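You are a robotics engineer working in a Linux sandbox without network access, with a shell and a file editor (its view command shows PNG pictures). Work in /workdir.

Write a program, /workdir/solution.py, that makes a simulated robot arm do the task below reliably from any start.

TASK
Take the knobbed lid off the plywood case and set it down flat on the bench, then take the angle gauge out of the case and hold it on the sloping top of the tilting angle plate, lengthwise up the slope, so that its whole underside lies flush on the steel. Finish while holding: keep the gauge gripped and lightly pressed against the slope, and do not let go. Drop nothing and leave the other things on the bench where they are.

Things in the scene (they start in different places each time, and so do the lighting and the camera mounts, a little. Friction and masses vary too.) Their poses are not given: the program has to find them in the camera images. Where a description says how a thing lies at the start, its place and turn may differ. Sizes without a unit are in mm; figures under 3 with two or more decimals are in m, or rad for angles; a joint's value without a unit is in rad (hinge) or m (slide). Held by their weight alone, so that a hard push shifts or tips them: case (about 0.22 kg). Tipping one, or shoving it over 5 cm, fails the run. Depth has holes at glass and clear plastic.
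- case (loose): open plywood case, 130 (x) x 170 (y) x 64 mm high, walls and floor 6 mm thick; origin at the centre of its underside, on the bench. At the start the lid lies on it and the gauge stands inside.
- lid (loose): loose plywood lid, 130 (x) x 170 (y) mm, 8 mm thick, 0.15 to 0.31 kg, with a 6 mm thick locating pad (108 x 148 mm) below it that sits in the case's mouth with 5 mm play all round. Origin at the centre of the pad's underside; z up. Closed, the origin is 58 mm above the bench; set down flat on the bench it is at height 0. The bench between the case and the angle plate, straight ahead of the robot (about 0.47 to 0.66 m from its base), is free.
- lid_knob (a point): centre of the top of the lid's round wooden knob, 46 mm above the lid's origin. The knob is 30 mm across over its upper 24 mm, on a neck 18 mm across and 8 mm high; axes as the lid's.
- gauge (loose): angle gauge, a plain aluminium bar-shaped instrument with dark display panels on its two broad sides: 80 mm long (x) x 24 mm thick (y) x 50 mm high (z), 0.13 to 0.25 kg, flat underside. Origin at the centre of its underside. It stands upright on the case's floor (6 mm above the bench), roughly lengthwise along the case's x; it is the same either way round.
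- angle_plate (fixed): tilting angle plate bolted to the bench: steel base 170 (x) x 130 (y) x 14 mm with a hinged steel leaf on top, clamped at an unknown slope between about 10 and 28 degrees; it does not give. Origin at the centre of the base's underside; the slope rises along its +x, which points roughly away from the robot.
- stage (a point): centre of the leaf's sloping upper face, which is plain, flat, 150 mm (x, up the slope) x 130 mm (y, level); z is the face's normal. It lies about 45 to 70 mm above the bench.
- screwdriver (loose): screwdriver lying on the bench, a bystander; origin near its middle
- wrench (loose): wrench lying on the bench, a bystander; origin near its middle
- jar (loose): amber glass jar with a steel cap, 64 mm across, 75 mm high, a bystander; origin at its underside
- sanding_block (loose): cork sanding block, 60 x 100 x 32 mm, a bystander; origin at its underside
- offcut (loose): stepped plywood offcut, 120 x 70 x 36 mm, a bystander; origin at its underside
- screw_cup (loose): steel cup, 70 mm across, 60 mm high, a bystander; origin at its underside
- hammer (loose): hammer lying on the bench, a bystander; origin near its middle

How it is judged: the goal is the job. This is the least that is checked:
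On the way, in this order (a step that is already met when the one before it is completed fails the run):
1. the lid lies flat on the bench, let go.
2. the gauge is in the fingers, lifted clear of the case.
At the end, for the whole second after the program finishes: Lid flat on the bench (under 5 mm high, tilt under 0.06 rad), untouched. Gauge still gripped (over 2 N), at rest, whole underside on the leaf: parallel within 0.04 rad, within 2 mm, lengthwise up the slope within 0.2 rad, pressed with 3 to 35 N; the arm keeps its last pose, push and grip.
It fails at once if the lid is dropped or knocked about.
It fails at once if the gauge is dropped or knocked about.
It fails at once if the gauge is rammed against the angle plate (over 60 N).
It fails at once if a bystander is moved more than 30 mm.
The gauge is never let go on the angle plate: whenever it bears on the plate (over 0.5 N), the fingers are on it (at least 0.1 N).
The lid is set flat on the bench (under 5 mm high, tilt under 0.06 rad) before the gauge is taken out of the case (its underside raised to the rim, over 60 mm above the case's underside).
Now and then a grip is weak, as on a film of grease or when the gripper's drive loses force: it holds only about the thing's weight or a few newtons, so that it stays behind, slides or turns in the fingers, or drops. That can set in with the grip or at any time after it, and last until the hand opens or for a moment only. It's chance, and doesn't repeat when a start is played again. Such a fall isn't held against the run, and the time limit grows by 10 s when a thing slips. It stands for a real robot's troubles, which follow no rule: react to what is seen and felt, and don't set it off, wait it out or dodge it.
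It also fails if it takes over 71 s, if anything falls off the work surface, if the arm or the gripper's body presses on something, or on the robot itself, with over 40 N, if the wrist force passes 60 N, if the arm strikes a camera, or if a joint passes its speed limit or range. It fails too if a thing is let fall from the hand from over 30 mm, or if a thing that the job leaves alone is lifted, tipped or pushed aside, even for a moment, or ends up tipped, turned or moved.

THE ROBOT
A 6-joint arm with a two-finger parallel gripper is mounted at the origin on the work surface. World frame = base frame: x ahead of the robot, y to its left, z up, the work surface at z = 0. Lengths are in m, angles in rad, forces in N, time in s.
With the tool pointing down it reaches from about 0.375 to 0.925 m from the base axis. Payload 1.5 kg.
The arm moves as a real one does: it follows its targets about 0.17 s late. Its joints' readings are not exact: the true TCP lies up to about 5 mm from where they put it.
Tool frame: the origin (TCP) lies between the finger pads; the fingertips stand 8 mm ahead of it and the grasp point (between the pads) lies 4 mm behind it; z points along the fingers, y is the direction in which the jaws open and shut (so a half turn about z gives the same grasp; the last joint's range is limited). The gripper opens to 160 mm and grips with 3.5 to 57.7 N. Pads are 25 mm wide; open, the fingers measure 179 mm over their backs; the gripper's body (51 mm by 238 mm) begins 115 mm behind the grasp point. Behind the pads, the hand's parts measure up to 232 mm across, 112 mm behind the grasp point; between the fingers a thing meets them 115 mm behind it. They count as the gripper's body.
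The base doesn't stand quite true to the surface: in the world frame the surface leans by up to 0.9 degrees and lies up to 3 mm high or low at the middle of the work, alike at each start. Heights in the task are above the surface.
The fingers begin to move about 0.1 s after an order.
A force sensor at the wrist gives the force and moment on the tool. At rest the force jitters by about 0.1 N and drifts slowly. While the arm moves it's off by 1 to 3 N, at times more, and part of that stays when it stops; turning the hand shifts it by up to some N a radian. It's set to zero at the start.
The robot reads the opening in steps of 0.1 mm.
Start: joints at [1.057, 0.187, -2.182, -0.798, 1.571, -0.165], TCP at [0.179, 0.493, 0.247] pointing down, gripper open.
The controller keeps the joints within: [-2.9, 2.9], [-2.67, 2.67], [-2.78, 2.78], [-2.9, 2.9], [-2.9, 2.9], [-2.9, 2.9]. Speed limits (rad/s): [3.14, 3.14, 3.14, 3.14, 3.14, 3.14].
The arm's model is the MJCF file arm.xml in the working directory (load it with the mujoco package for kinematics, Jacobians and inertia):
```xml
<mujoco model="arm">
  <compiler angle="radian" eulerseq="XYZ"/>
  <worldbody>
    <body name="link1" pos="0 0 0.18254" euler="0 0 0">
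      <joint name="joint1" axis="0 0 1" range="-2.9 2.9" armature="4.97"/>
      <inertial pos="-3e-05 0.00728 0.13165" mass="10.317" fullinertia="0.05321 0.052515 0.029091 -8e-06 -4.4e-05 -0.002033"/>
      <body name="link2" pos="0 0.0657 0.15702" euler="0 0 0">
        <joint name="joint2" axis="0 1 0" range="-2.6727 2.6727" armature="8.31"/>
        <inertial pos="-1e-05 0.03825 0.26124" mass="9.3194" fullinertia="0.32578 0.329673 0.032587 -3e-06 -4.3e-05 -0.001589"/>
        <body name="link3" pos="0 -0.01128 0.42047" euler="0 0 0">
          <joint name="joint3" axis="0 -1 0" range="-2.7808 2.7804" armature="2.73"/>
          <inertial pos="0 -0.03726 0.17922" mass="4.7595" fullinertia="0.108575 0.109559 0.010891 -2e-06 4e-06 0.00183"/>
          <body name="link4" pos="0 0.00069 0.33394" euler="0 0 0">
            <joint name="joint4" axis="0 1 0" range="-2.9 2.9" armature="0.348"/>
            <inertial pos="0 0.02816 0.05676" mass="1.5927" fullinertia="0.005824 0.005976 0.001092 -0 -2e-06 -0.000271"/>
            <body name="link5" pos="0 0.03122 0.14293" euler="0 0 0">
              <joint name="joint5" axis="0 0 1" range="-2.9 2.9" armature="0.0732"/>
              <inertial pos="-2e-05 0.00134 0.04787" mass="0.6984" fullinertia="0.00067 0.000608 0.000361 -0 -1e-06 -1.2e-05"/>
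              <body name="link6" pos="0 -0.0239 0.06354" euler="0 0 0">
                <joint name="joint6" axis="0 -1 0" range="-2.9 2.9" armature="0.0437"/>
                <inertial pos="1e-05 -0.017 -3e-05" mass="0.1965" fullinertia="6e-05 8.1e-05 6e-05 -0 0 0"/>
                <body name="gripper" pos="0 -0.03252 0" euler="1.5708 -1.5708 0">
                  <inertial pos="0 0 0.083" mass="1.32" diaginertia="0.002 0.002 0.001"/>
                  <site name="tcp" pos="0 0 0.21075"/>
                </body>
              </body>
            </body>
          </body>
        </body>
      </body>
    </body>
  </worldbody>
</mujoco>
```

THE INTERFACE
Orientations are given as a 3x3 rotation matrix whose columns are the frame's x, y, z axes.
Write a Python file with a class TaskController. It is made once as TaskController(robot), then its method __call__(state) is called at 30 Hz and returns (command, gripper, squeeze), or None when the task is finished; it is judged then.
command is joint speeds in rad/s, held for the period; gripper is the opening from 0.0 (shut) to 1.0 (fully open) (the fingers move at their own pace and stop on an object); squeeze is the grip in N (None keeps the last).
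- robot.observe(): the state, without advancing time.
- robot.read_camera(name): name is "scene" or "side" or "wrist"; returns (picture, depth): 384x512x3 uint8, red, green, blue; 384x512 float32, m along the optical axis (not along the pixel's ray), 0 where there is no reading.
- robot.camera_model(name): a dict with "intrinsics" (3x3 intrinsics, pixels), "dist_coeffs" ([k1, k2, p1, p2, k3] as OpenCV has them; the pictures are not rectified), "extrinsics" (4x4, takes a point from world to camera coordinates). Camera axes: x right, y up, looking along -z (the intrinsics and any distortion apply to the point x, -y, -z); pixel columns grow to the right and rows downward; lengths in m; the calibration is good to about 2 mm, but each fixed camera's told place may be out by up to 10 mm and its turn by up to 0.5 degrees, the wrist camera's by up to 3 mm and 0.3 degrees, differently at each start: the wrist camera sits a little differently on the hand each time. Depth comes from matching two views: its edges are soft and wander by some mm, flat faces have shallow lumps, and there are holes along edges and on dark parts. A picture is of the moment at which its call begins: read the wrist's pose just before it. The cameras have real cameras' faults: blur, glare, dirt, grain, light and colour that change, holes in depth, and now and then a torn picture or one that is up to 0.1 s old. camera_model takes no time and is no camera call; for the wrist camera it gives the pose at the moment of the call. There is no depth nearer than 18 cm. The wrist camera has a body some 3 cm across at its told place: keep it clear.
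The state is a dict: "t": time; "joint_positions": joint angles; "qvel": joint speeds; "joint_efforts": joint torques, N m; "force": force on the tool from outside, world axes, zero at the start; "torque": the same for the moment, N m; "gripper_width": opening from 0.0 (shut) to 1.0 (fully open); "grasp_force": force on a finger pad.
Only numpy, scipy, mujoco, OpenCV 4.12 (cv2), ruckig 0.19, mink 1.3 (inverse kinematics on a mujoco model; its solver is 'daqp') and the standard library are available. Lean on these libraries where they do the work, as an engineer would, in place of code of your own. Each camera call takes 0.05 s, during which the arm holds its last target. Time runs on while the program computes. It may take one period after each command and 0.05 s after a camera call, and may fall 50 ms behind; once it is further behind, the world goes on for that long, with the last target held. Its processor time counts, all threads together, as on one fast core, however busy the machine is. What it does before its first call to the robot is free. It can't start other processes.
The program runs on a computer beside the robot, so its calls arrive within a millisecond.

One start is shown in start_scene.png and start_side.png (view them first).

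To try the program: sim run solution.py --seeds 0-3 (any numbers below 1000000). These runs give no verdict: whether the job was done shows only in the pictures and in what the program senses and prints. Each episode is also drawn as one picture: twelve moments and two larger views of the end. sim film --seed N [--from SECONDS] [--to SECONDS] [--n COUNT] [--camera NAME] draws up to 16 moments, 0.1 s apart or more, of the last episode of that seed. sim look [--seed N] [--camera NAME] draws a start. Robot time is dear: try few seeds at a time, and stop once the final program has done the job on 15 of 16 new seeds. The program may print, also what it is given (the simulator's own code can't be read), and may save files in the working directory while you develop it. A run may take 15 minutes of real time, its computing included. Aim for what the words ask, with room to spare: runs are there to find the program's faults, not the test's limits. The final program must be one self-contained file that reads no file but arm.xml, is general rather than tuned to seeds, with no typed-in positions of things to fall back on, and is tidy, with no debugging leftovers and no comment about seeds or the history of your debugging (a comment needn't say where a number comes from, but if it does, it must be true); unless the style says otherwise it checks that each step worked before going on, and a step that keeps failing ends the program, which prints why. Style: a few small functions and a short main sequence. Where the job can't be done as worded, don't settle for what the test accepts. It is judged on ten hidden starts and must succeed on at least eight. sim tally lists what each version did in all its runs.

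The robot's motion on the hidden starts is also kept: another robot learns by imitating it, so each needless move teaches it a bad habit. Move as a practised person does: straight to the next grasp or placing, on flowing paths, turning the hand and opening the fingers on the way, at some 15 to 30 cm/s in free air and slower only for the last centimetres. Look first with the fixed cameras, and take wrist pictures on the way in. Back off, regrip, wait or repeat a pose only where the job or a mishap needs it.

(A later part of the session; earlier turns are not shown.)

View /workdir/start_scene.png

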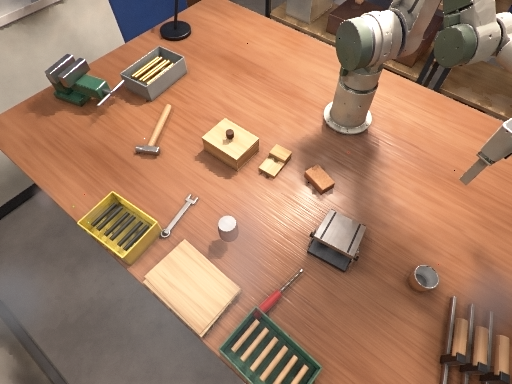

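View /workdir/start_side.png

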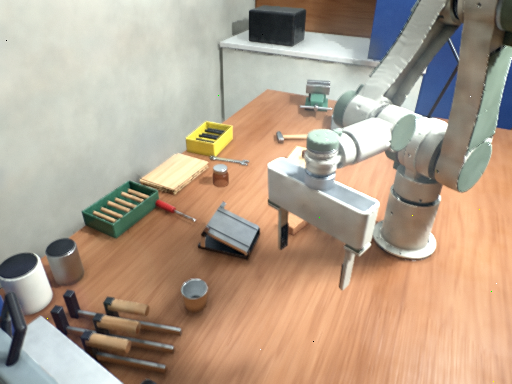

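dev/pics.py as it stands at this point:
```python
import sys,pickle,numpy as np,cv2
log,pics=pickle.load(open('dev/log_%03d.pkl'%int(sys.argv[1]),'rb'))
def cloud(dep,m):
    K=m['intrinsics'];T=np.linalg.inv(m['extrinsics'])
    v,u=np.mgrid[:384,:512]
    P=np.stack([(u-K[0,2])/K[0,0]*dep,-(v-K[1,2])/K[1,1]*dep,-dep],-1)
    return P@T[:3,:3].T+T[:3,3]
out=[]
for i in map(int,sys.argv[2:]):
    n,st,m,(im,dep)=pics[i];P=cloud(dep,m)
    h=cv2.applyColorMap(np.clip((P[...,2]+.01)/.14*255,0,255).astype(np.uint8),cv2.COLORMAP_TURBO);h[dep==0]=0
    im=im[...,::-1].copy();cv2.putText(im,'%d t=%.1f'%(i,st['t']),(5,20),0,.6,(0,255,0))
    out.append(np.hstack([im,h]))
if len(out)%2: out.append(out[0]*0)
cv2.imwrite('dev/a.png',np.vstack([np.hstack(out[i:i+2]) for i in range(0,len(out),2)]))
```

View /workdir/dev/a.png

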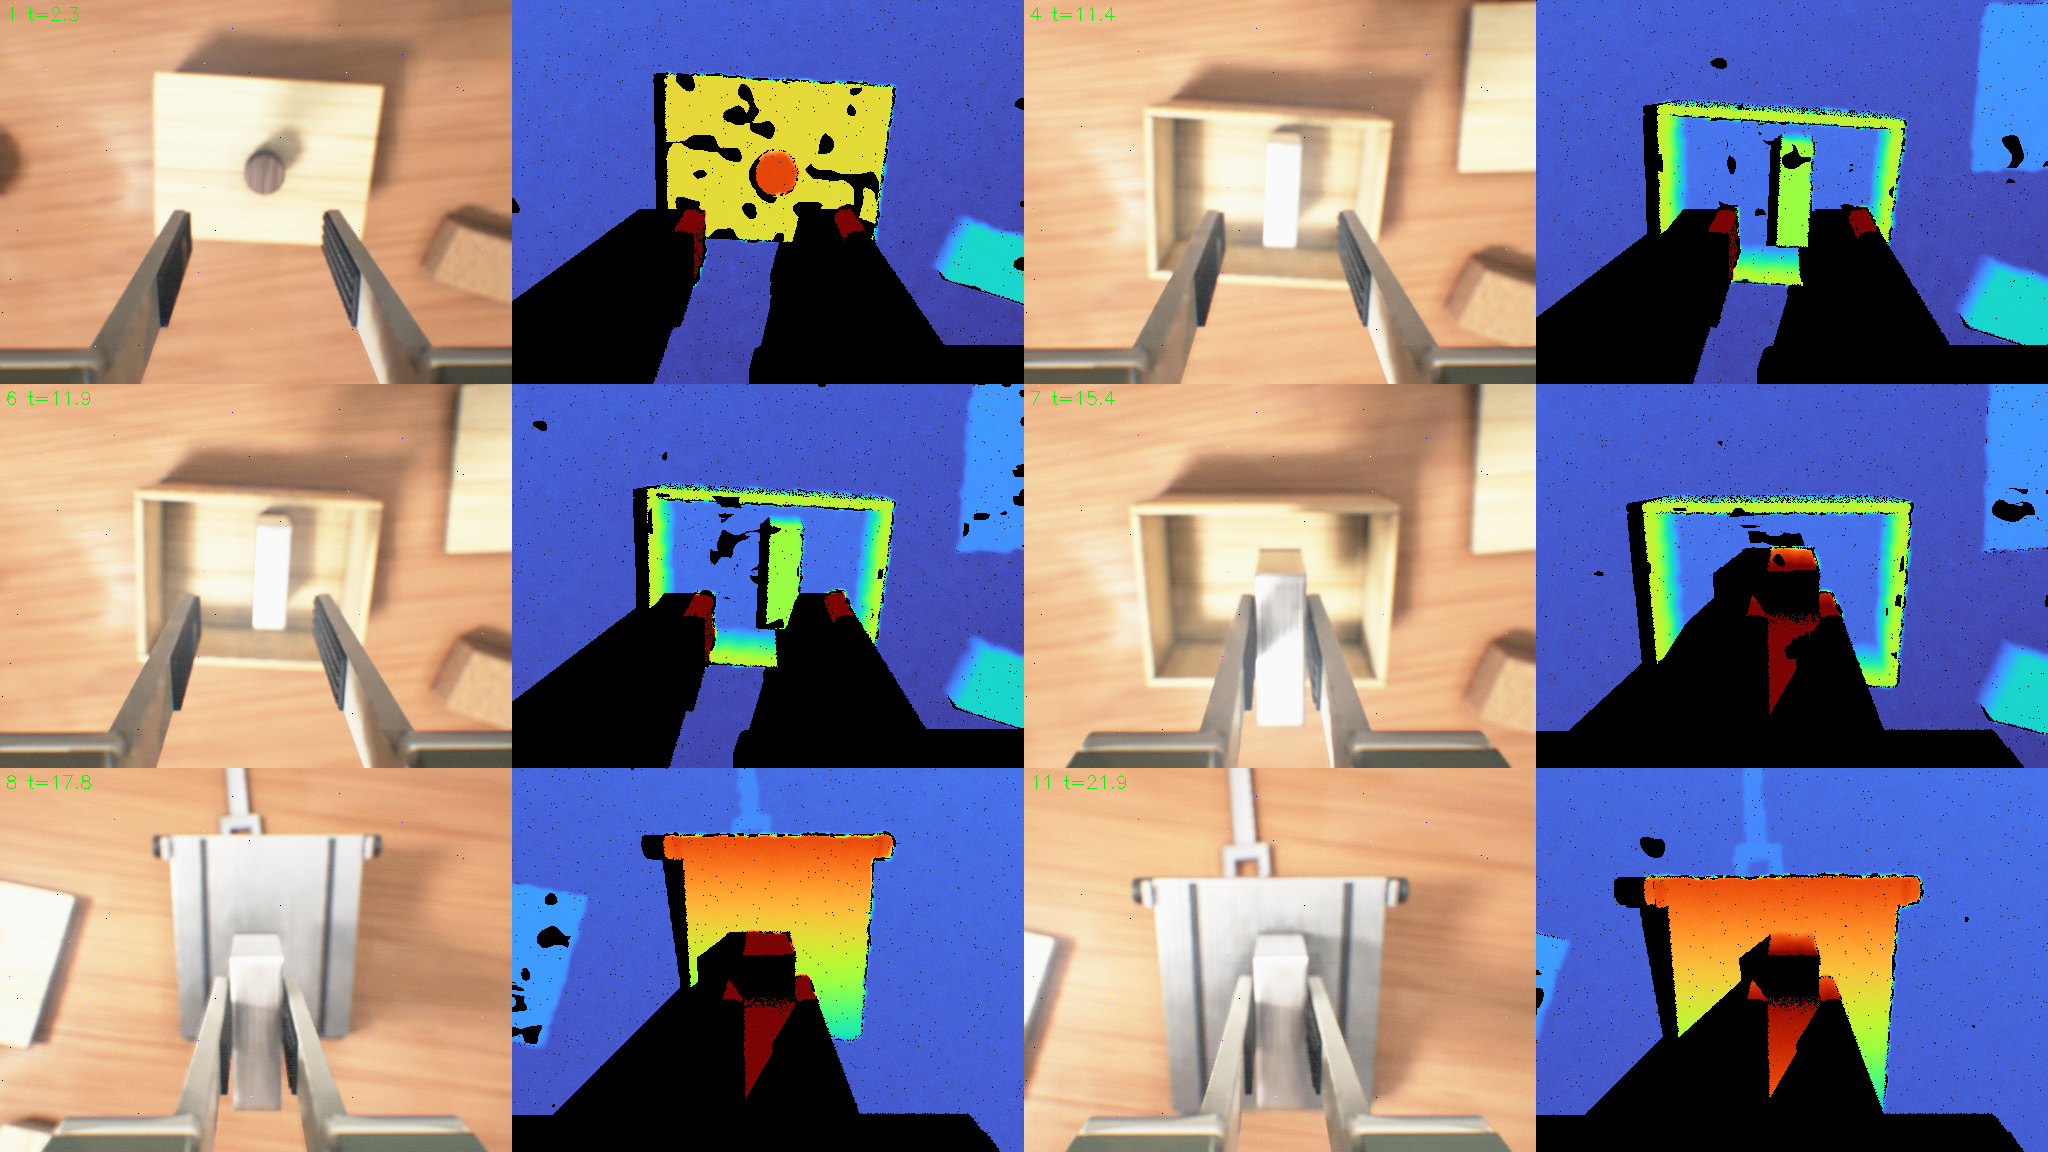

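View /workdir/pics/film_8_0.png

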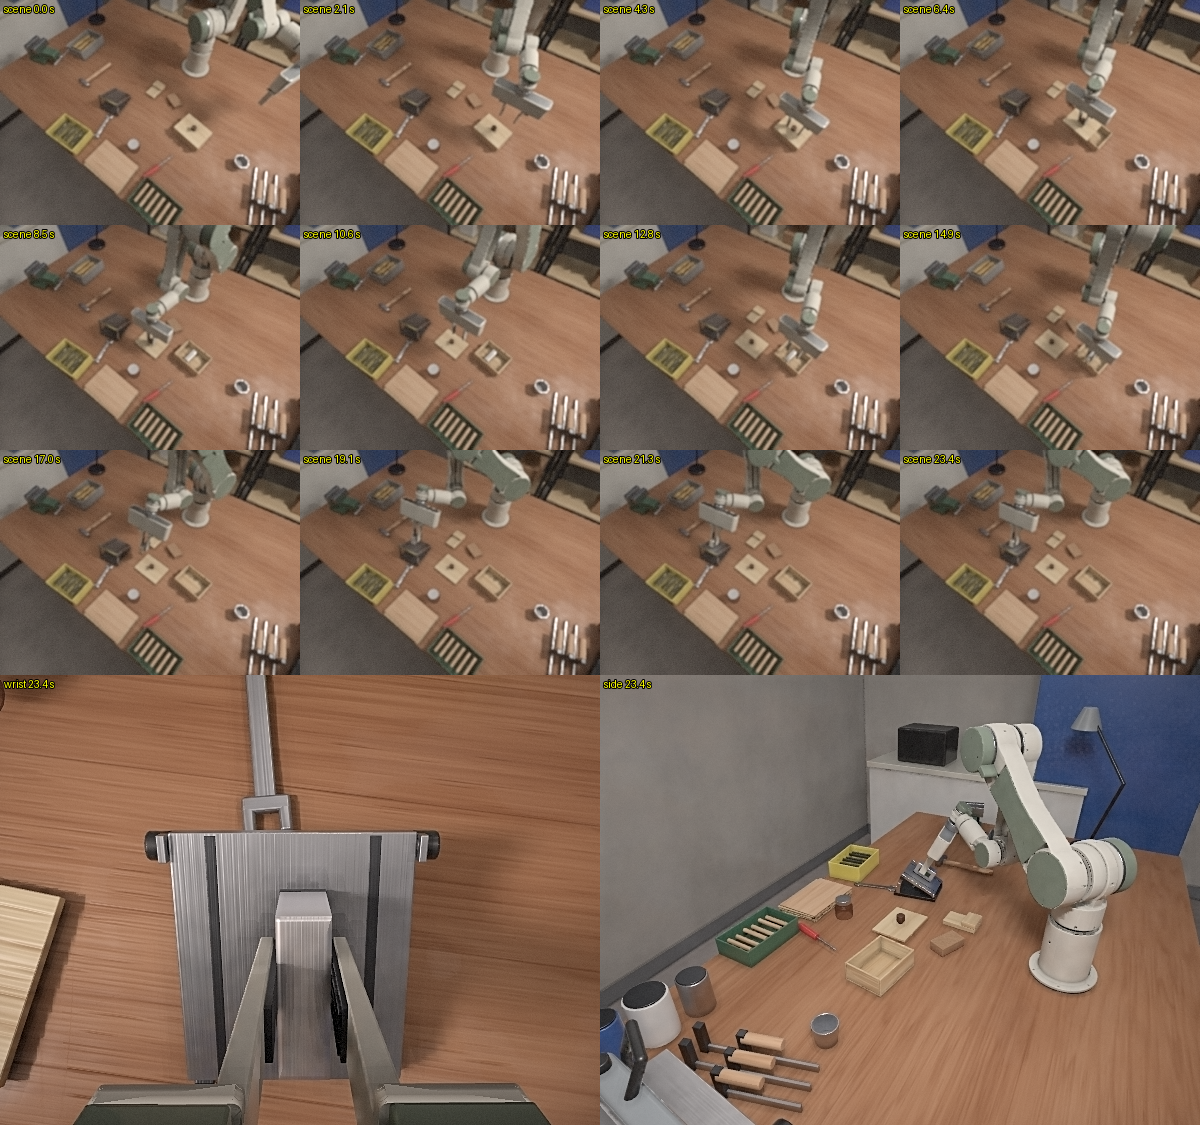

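```bash
cd /workdir; python - <<'E'
import pickle,numpy as np
np.set_printoptions(precision=4,suppress=True,linewidth=200)
for i in range(6): print(pickle.load(open(f'dev/cap_{i}.pkl','rb'))['st']['joint_positions'])
for n,(a,b) in ((0,(19.95,21.9)),(1,(21.2,23.2))):
  log,p=pickle.load(open('dev/log_%03d.pkl'%n,'rb'))
  for l in log:
    if a-.3<l['t']<a+.6: print(round(l['t'],2),l['pose'][:3],l['target'][:3],l['force'],l['torque'])
  print()
log,p=pickle.load(open('dev/log_001.pkl','rb'))
for l in log:
    if 6.0<l['t']<6.9 : print(round(l['t'],2),l['force'],l['torque'])
E
python dev/pics.py 1 1 4 8 11
```

View /workdir/dev/a.png

```text
[ 1.0567  0.1871 -2.1896 -0.7919  1.5708 -0.1653]
[ 1.0567  0.1871 -2.1896 -0.792   1.5708 -0.1652]
[ 1.0567  0.1871 -2.1896 -0.7919  1.5707 -0.1652]
[ 1.0567  0.1871 -2.1896 -0.7919  1.5708 -0.1652]
[ 1.0567  0.1871 -2.1896 -0.7919  1.5708 -0.1652]
[ 1.0567  0.1871 -2.1896 -0.792   1.5708 -0.1652]
19.67 [ 0.5759 -0.2625  0.1045] [ 0.5735 -0.2589  0.0979] [ 4.8509 -4.7219  1.1002] [-0.21    0.6412 -0.1438]
19.7 [ 0.5762 -0.2624  0.104 ] [ 0.5737 -0.2589  0.0974] [ 5.1395 -5.1554  1.0135] [-0.2472  0.6395 -0.1521]
19.73 [ 0.5764 -0.2624  0.1035] [ 0.5739 -0.2588  0.097 ] [ 4.9279 -5.0559  1.63  ] [-0.2294  0.6361 -0.1553]
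19.77 [ 0.5766 -0.2623  0.103 ] [ 0.5741 -0.2588  0.0965] [ 5.1464 -5.1545  1.4617] [-0.2228  0.6318 -0.1453]
19.8 [ 0.5769 -0.2623  0.1026] [ 0.5744 -0.2588  0.0961] [ 4.9093 -4.7528  1.3439] [-0.2298  0.6233 -0.1415]
19.83 [ 0.5771 -0.2622  0.1021] [ 0.5746 -0.2587  0.0956] [ 4.8486 -5.178   1.1334] [-0.2363  0.6233 -0.1403]
19.87 [ 0.5773 -0.2622  0.1016] [ 0.5748 -0.2587  0.0952] [ 4.8187 -5.6137  1.1409] [-0.2291  0.6321 -0.1488]
19.9 [ 0.5776 -0.2621  0.1011] [ 0.5751 -0.2587  0.0948] [ 4.5159 -5.1888  1.3101] [-0.2386  0.6557 -0.1315]
19.93 [ 0.5779 -0.2622  0.101 ] [ 0.5741 -0.2588  0.0967] [ 1.6013 -4.9786  5.2469] [-0.1275  0.754  -0.0585]
19.97 [ 0.5784 -0.2624  0.1012] [ 0.5741 -0.2588  0.0966] [ 1.3423 -5.4878  6.5176] [-0.0643  0.7394 -0.0385]
20.0 [ 0.5788 -0.2628  0.1013] [ 0.5741 -0.2588  0.0966] [-0.2944 -5.301   9.4161] [-0.0625  0.7767 -0.0144]
20.03 [ 0.5789 -0.2628  0.1014] [ 0.5741 -0.2588  0.0966] [ 0.1896 -5.356   8.8433] [-0.0628  0.6609 -0.0391]
20.07 [ 0.5789 -0.2628  0.1014] [ 0.5741 -0.2588  0.0965] [ 1.1748 -5.2575  7.453 ] [-0.0581  0.6633 -0.0468]
20.1 [ 0.5789 -0.2628  0.1014] [ 0.5742 -0.2588  0.0965] [ 0.6821 -5.4392  8.3107] [-0.1723  0.6149 -0.112 ]
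20.13 [ 0.5789 -0.2628  0.1014] [ 0.5742 -0.2588  0.0965] [ 1.0993 -5.2624  7.8255] [-0.1065  0.6087 -0.0919]
20.17 [ 0.5789 -0.2628  0.1014] [ 0.5742 -0.2588  0.0964] [ 1.235  -5.3846  8.0528] [-0.1295  0.5398 -0.0849]
20.2 [ 0.5789 -0.2628  0.1014] [ 0.5742 -0.2588  0.0964] [ 1.5215 -5.6754  8.2213] [-0.1625  0.497  -0.1156]
20.23 [ 0.5789 -0.2628  0.1014] [ 0.5742 -0.2588  0.0963] [ 1.5401 -5.6882  8.0923] [-0.182   0.4702 -0.1291]
20.27 [ 0.5789 -0.2628  0.1014] [ 0.5743 -0.2588  0.0963] [ 1.5236 -5.5493  8.3885] [-0.1903  0.4318 -0.1487]
20.3 [ 0.5789 -0.2628  0.1014] [ 0.5743 -0.2588  0.0963] [ 1.6122 -5.8103  8.7577] [-0.2148  0.371  -0.1574]
20.33 [ 0.5789 -0.2628  0.1014] [ 0.5743 -0.2588  0.0962] [ 1.8868 -5.8977  8.7969] [-0.2527  0.2923 -0.1868]
20.37 [ 0.5789 -0.2628  0.1014] [ 0.5743 -0.2588  0.0962] [ 2.0596 -6.208   9.0155] [-0.2836  0.238  -0.2074]
20.4 [ 0.5789 -0.2628  0.1014] [ 0.5743 -0.2588  0.0962] [ 2.0875 -6.1768  8.7281] [-0.2931  0.2013 -0.2318]
20.43 [ 0.5789 -0.2628  0.1014] [ 0.5743 -0.2588  0.0961] [ 2.2889 -6.2314  8.9028] [-0.2634  0.2081 -0.213 ]
20.47 [ 0.5789 -0.2628  0.1014] [ 0.5744 -0.2588  0.0961] [ 2.1392 -6.2787  8.821 ] [-0.2684  0.2133 -0.2172]
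20.5 [ 0.5789 -0.2628  0.1014] [ 0.5744 -0.2588  0.0961] [ 2.3863 -6.1329  8.8114] [-0.2761  0.2249 -0.2373]
20.53 [ 0.5789 -0.2628  0.1014] [ 0.5744 -0.2588  0.096 ] [ 2.3893 -6.0134  8.8287] [-0.2729  0.204  -0.2323]

20.91 [0.5635 0.2589 0.0841] [0.5585 0.2569 0.0769] [-6.9339 -0.4677 -2.7719] [-0.0093  0.3928 -0.0404]
20.94 [0.5636 0.2589 0.0836] [0.5586 0.2569 0.0765] [-6.6249 -0.0846 -2.7784] [-0.0156  0.3961 -0.0295]
20.98 [0.5636 0.2589 0.083 ] [0.5587 0.2569 0.076 ] [-6.4512 -0.0714 -2.5229] [-0.0045  0.3839 -0.0263]
21.01 [0.5638 0.2588 0.0825] [0.5588 0.2569 0.0755] [-6.4907  0.2399 -2.455 ] [-0.0122  0.3933 -0.037 ]
21.04 [0.5639 0.2588 0.0819] [0.5589 0.2569 0.075 ] [-6.7655 -0.116  -2.3023] [-0.0136  0.3765 -0.0412]
21.07 [0.564  0.2588 0.0814] [0.559  0.2569 0.0745] [-6.8434 -0.2911 -2.377 ] [-0.0239  0.3656 -0.0283]
21.11 [0.5641 0.2588 0.0809] [0.5591 0.2569 0.074 ] [-6.5338 -0.0808 -2.531 ] [-0.0065  0.3975 -0.0458]
21.14 [0.5642 0.2588 0.0804] [0.5592 0.2569 0.0735] [-6.5988 -0.1208 -2.7881] [-0.0109  0.394  -0.0491]
21.18 [0.5643 0.2588 0.0799] [0.5593 0.2569 0.073 ] [-6.4346  0.0601 -2.918 ] [ 0.0028  0.3862 -0.0335]
21.21 [0.5644 0.2588 0.0794] [0.5589 0.2569 0.0752] [-11.753   -0.266    4.1502] [-0.2485  1.1501 -0.0932]
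21.24 [0.5649 0.2589 0.0795] [0.5589 0.2569 0.0751] [-8.6579 -0.6264  2.3252] [-0.1561  0.7201 -0.0847]
21.27 [0.5654 0.2591 0.0796] [0.5589 0.2569 0.0751] [-9.2867  0.1107  5.6272] [-0.1627  0.8969 -0.0956]
21.31 [0.5655 0.2592 0.0797] [0.5589 0.2569 0.075 ] [-9.2369 -0.1917  5.4016] [-0.1353  0.8493 -0.073 ]
21.34 [0.5655 0.2592 0.0797] [0.5589 0.2569 0.075 ] [-8.2504  0.1147  2.7466] [-0.0716  0.6638 -0.0548]
21.38 [0.5655 0.2592 0.0797] [0.5589 0.2569 0.0749] [-8.7145 -0.1523  4.4734] [-0.1056  0.719  -0.0724]
21.41 [0.5655 0.2592 0.0797] [0.5589 0.2569 0.0749] [-7.7891  0.1121  2.4735] [-0.0728  0.6137 -0.0434]
21.44 [0.5655 0.2592 0.0797] [0.559  0.2569 0.0748] [-7.826   0.2245  3.0217] [-0.0182  0.5193 -0.0377]
21.48 [0.5655 0.2592 0.0797] [0.559  0.2569 0.0747] [-7.2683  0.4913  2.7941] [-0.0024  0.4801 -0.0338]
21.51 [0.5655 0.2592 0.0797] [0.559  0.2569 0.0747] [-7.1749  0.2833  2.7344] [ 0.0317  0.3997 -0.021 ]
21.54 [0.5655 0.2592 0.0797] [0.559  0.2569 0.0746] [-7.0883  0.3994  3.1215] [ 0.0248  0.3842 -0.0229]
21.57 [0.5655 0.2592 0.0797] [0.559  0.2569 0.0745] [-7.2809  0.4473  3.26  ] [ 0.0411  0.3716 -0.0245]
21.61 [0.5655 0.2592 0.0797] [0.559  0.2569 0.0745] [-7.2391  0.3873  3.7644] [ 0.0392  0.3643 -0.0369]
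21.64 [0.5655 0.2592 0.0797] [0.559  0.2569 0.0744] [-6.9096  0.6478  3.7559] [ 0.0325  0.3453 -0.0469]
21.68 [0.5655 0.2592 0.0797] [0.559  0.2569 0.0743] [-7.0804  0.498   3.676 ] [ 0.0453  0.3314 -0.0385]
21.71 [0.5655 0.2592 0.0797] [0.5591 0.2569 0.0743] [-7.1215  0.5207  3.895 ] [ 0.0409  0.3381 -0.0356]
21.74 [0.5655 0.2592 0.0797] [0.5591 0.2569 0.0742] [-7.2928  0.4896  3.8693] [ 0.0436  0.318  -0.0485]
21.77 [0.5655 0.2592 0.0797] [0.5591 0.2569 0.0742] [-7.0005  0.4244  3.8818] [ 0.0605  0.3087 -0.0343]

6.03 [-4.0854 -0.892  -0.2464] [-0.0277  0.076   0.0032]
6.06 [-4.0124 -1.0124 -0.0486] [-0.0065  0.0628 -0.0127]
6.09 [-3.9805 -0.6884 -0.0666] [-0.021   0.0784 -0.0201]
6.12 [-3.8602 -0.7401 -0.0764] [ 0.0045  0.0557 -0.0041]
6.16 [-3.7621 -0.8172 -0.1614] [-0.0101  0.0657  0.0018]
6.19 [-3.973  -0.7456 -0.1557] [-0.0169  0.0833 -0.0003]
6.22 [-3.9327 -0.6176  0.0226] [-0.0317  0.0816 -0.0065]
6.26 [-4.1492 -0.6455 -0.0879] [-0.0072  0.07   -0.0138]
6.29 [-4.5334  1.8344  0.9476] [ 0.5763  0.2961 -0.0031]
6.33 [-3.9092 -0.9341 -0.0455] [ 0.15    0.1727 -0.0385]
6.36 [-3.5846 -0.3027  0.2316] [ 0.2319  0.0168 -0.0195]
6.39 [-4.472   0.2106  1.2414] [ 0.4209  0.1953 -0.0055]
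6.42 [-4.0587 -0.0773  1.599 ] [ 0.3238  0.2141 -0.036 ]
6.46 [-4.6255 -0.0314  1.4068] [ 0.3287  0.2435 -0.0186]
6.49 [-4.7037  0.2474  1.7986] [ 0.4213  0.283  -0.0062]
6.53 [-4.5376  0.0794  2.0045] [ 0.4502  0.3062 -0.0264]
6.56 [-4.5159  0.0546  2.214 ] [ 0.456   0.3057 -0.0094]
6.59 [-4.6622  0.4623  2.2505] [ 0.4793  0.3351 -0.0222]
6.62 [-4.8123  0.9302  2.7674] [ 0.4927  0.3633 -0.0196]
6.66 [-5.0726  0.6385  2.756 ] [ 0.5439  0.4067 -0.0205]
6.69 [-4.9747  0.8213  3.2509] [ 0.5791  0.402  -0.0206]
6.72 [-5.0229  0.7103  3.4613] [ 0.5951  0.4268 -0.0272]
6.76 [-5.2249  1.0993  3.5498] [ 0.6077  0.4328 -0.0219]
6.79 [-4.9927  1.0291  3.6021] [ 0.6311  0.4622 -0.0246]
6.83 [-5.3679  1.1338  4.0515] [ 0.6576  0.4672 -0.0129]
6.86 [-5.2763  1.3847  3.7967] [ 0.6585  0.4851 -0.034 ]
6.89 [-5.4091  1.1007  3.8665] [ 0.6824  0.4695 -0.0445]
```

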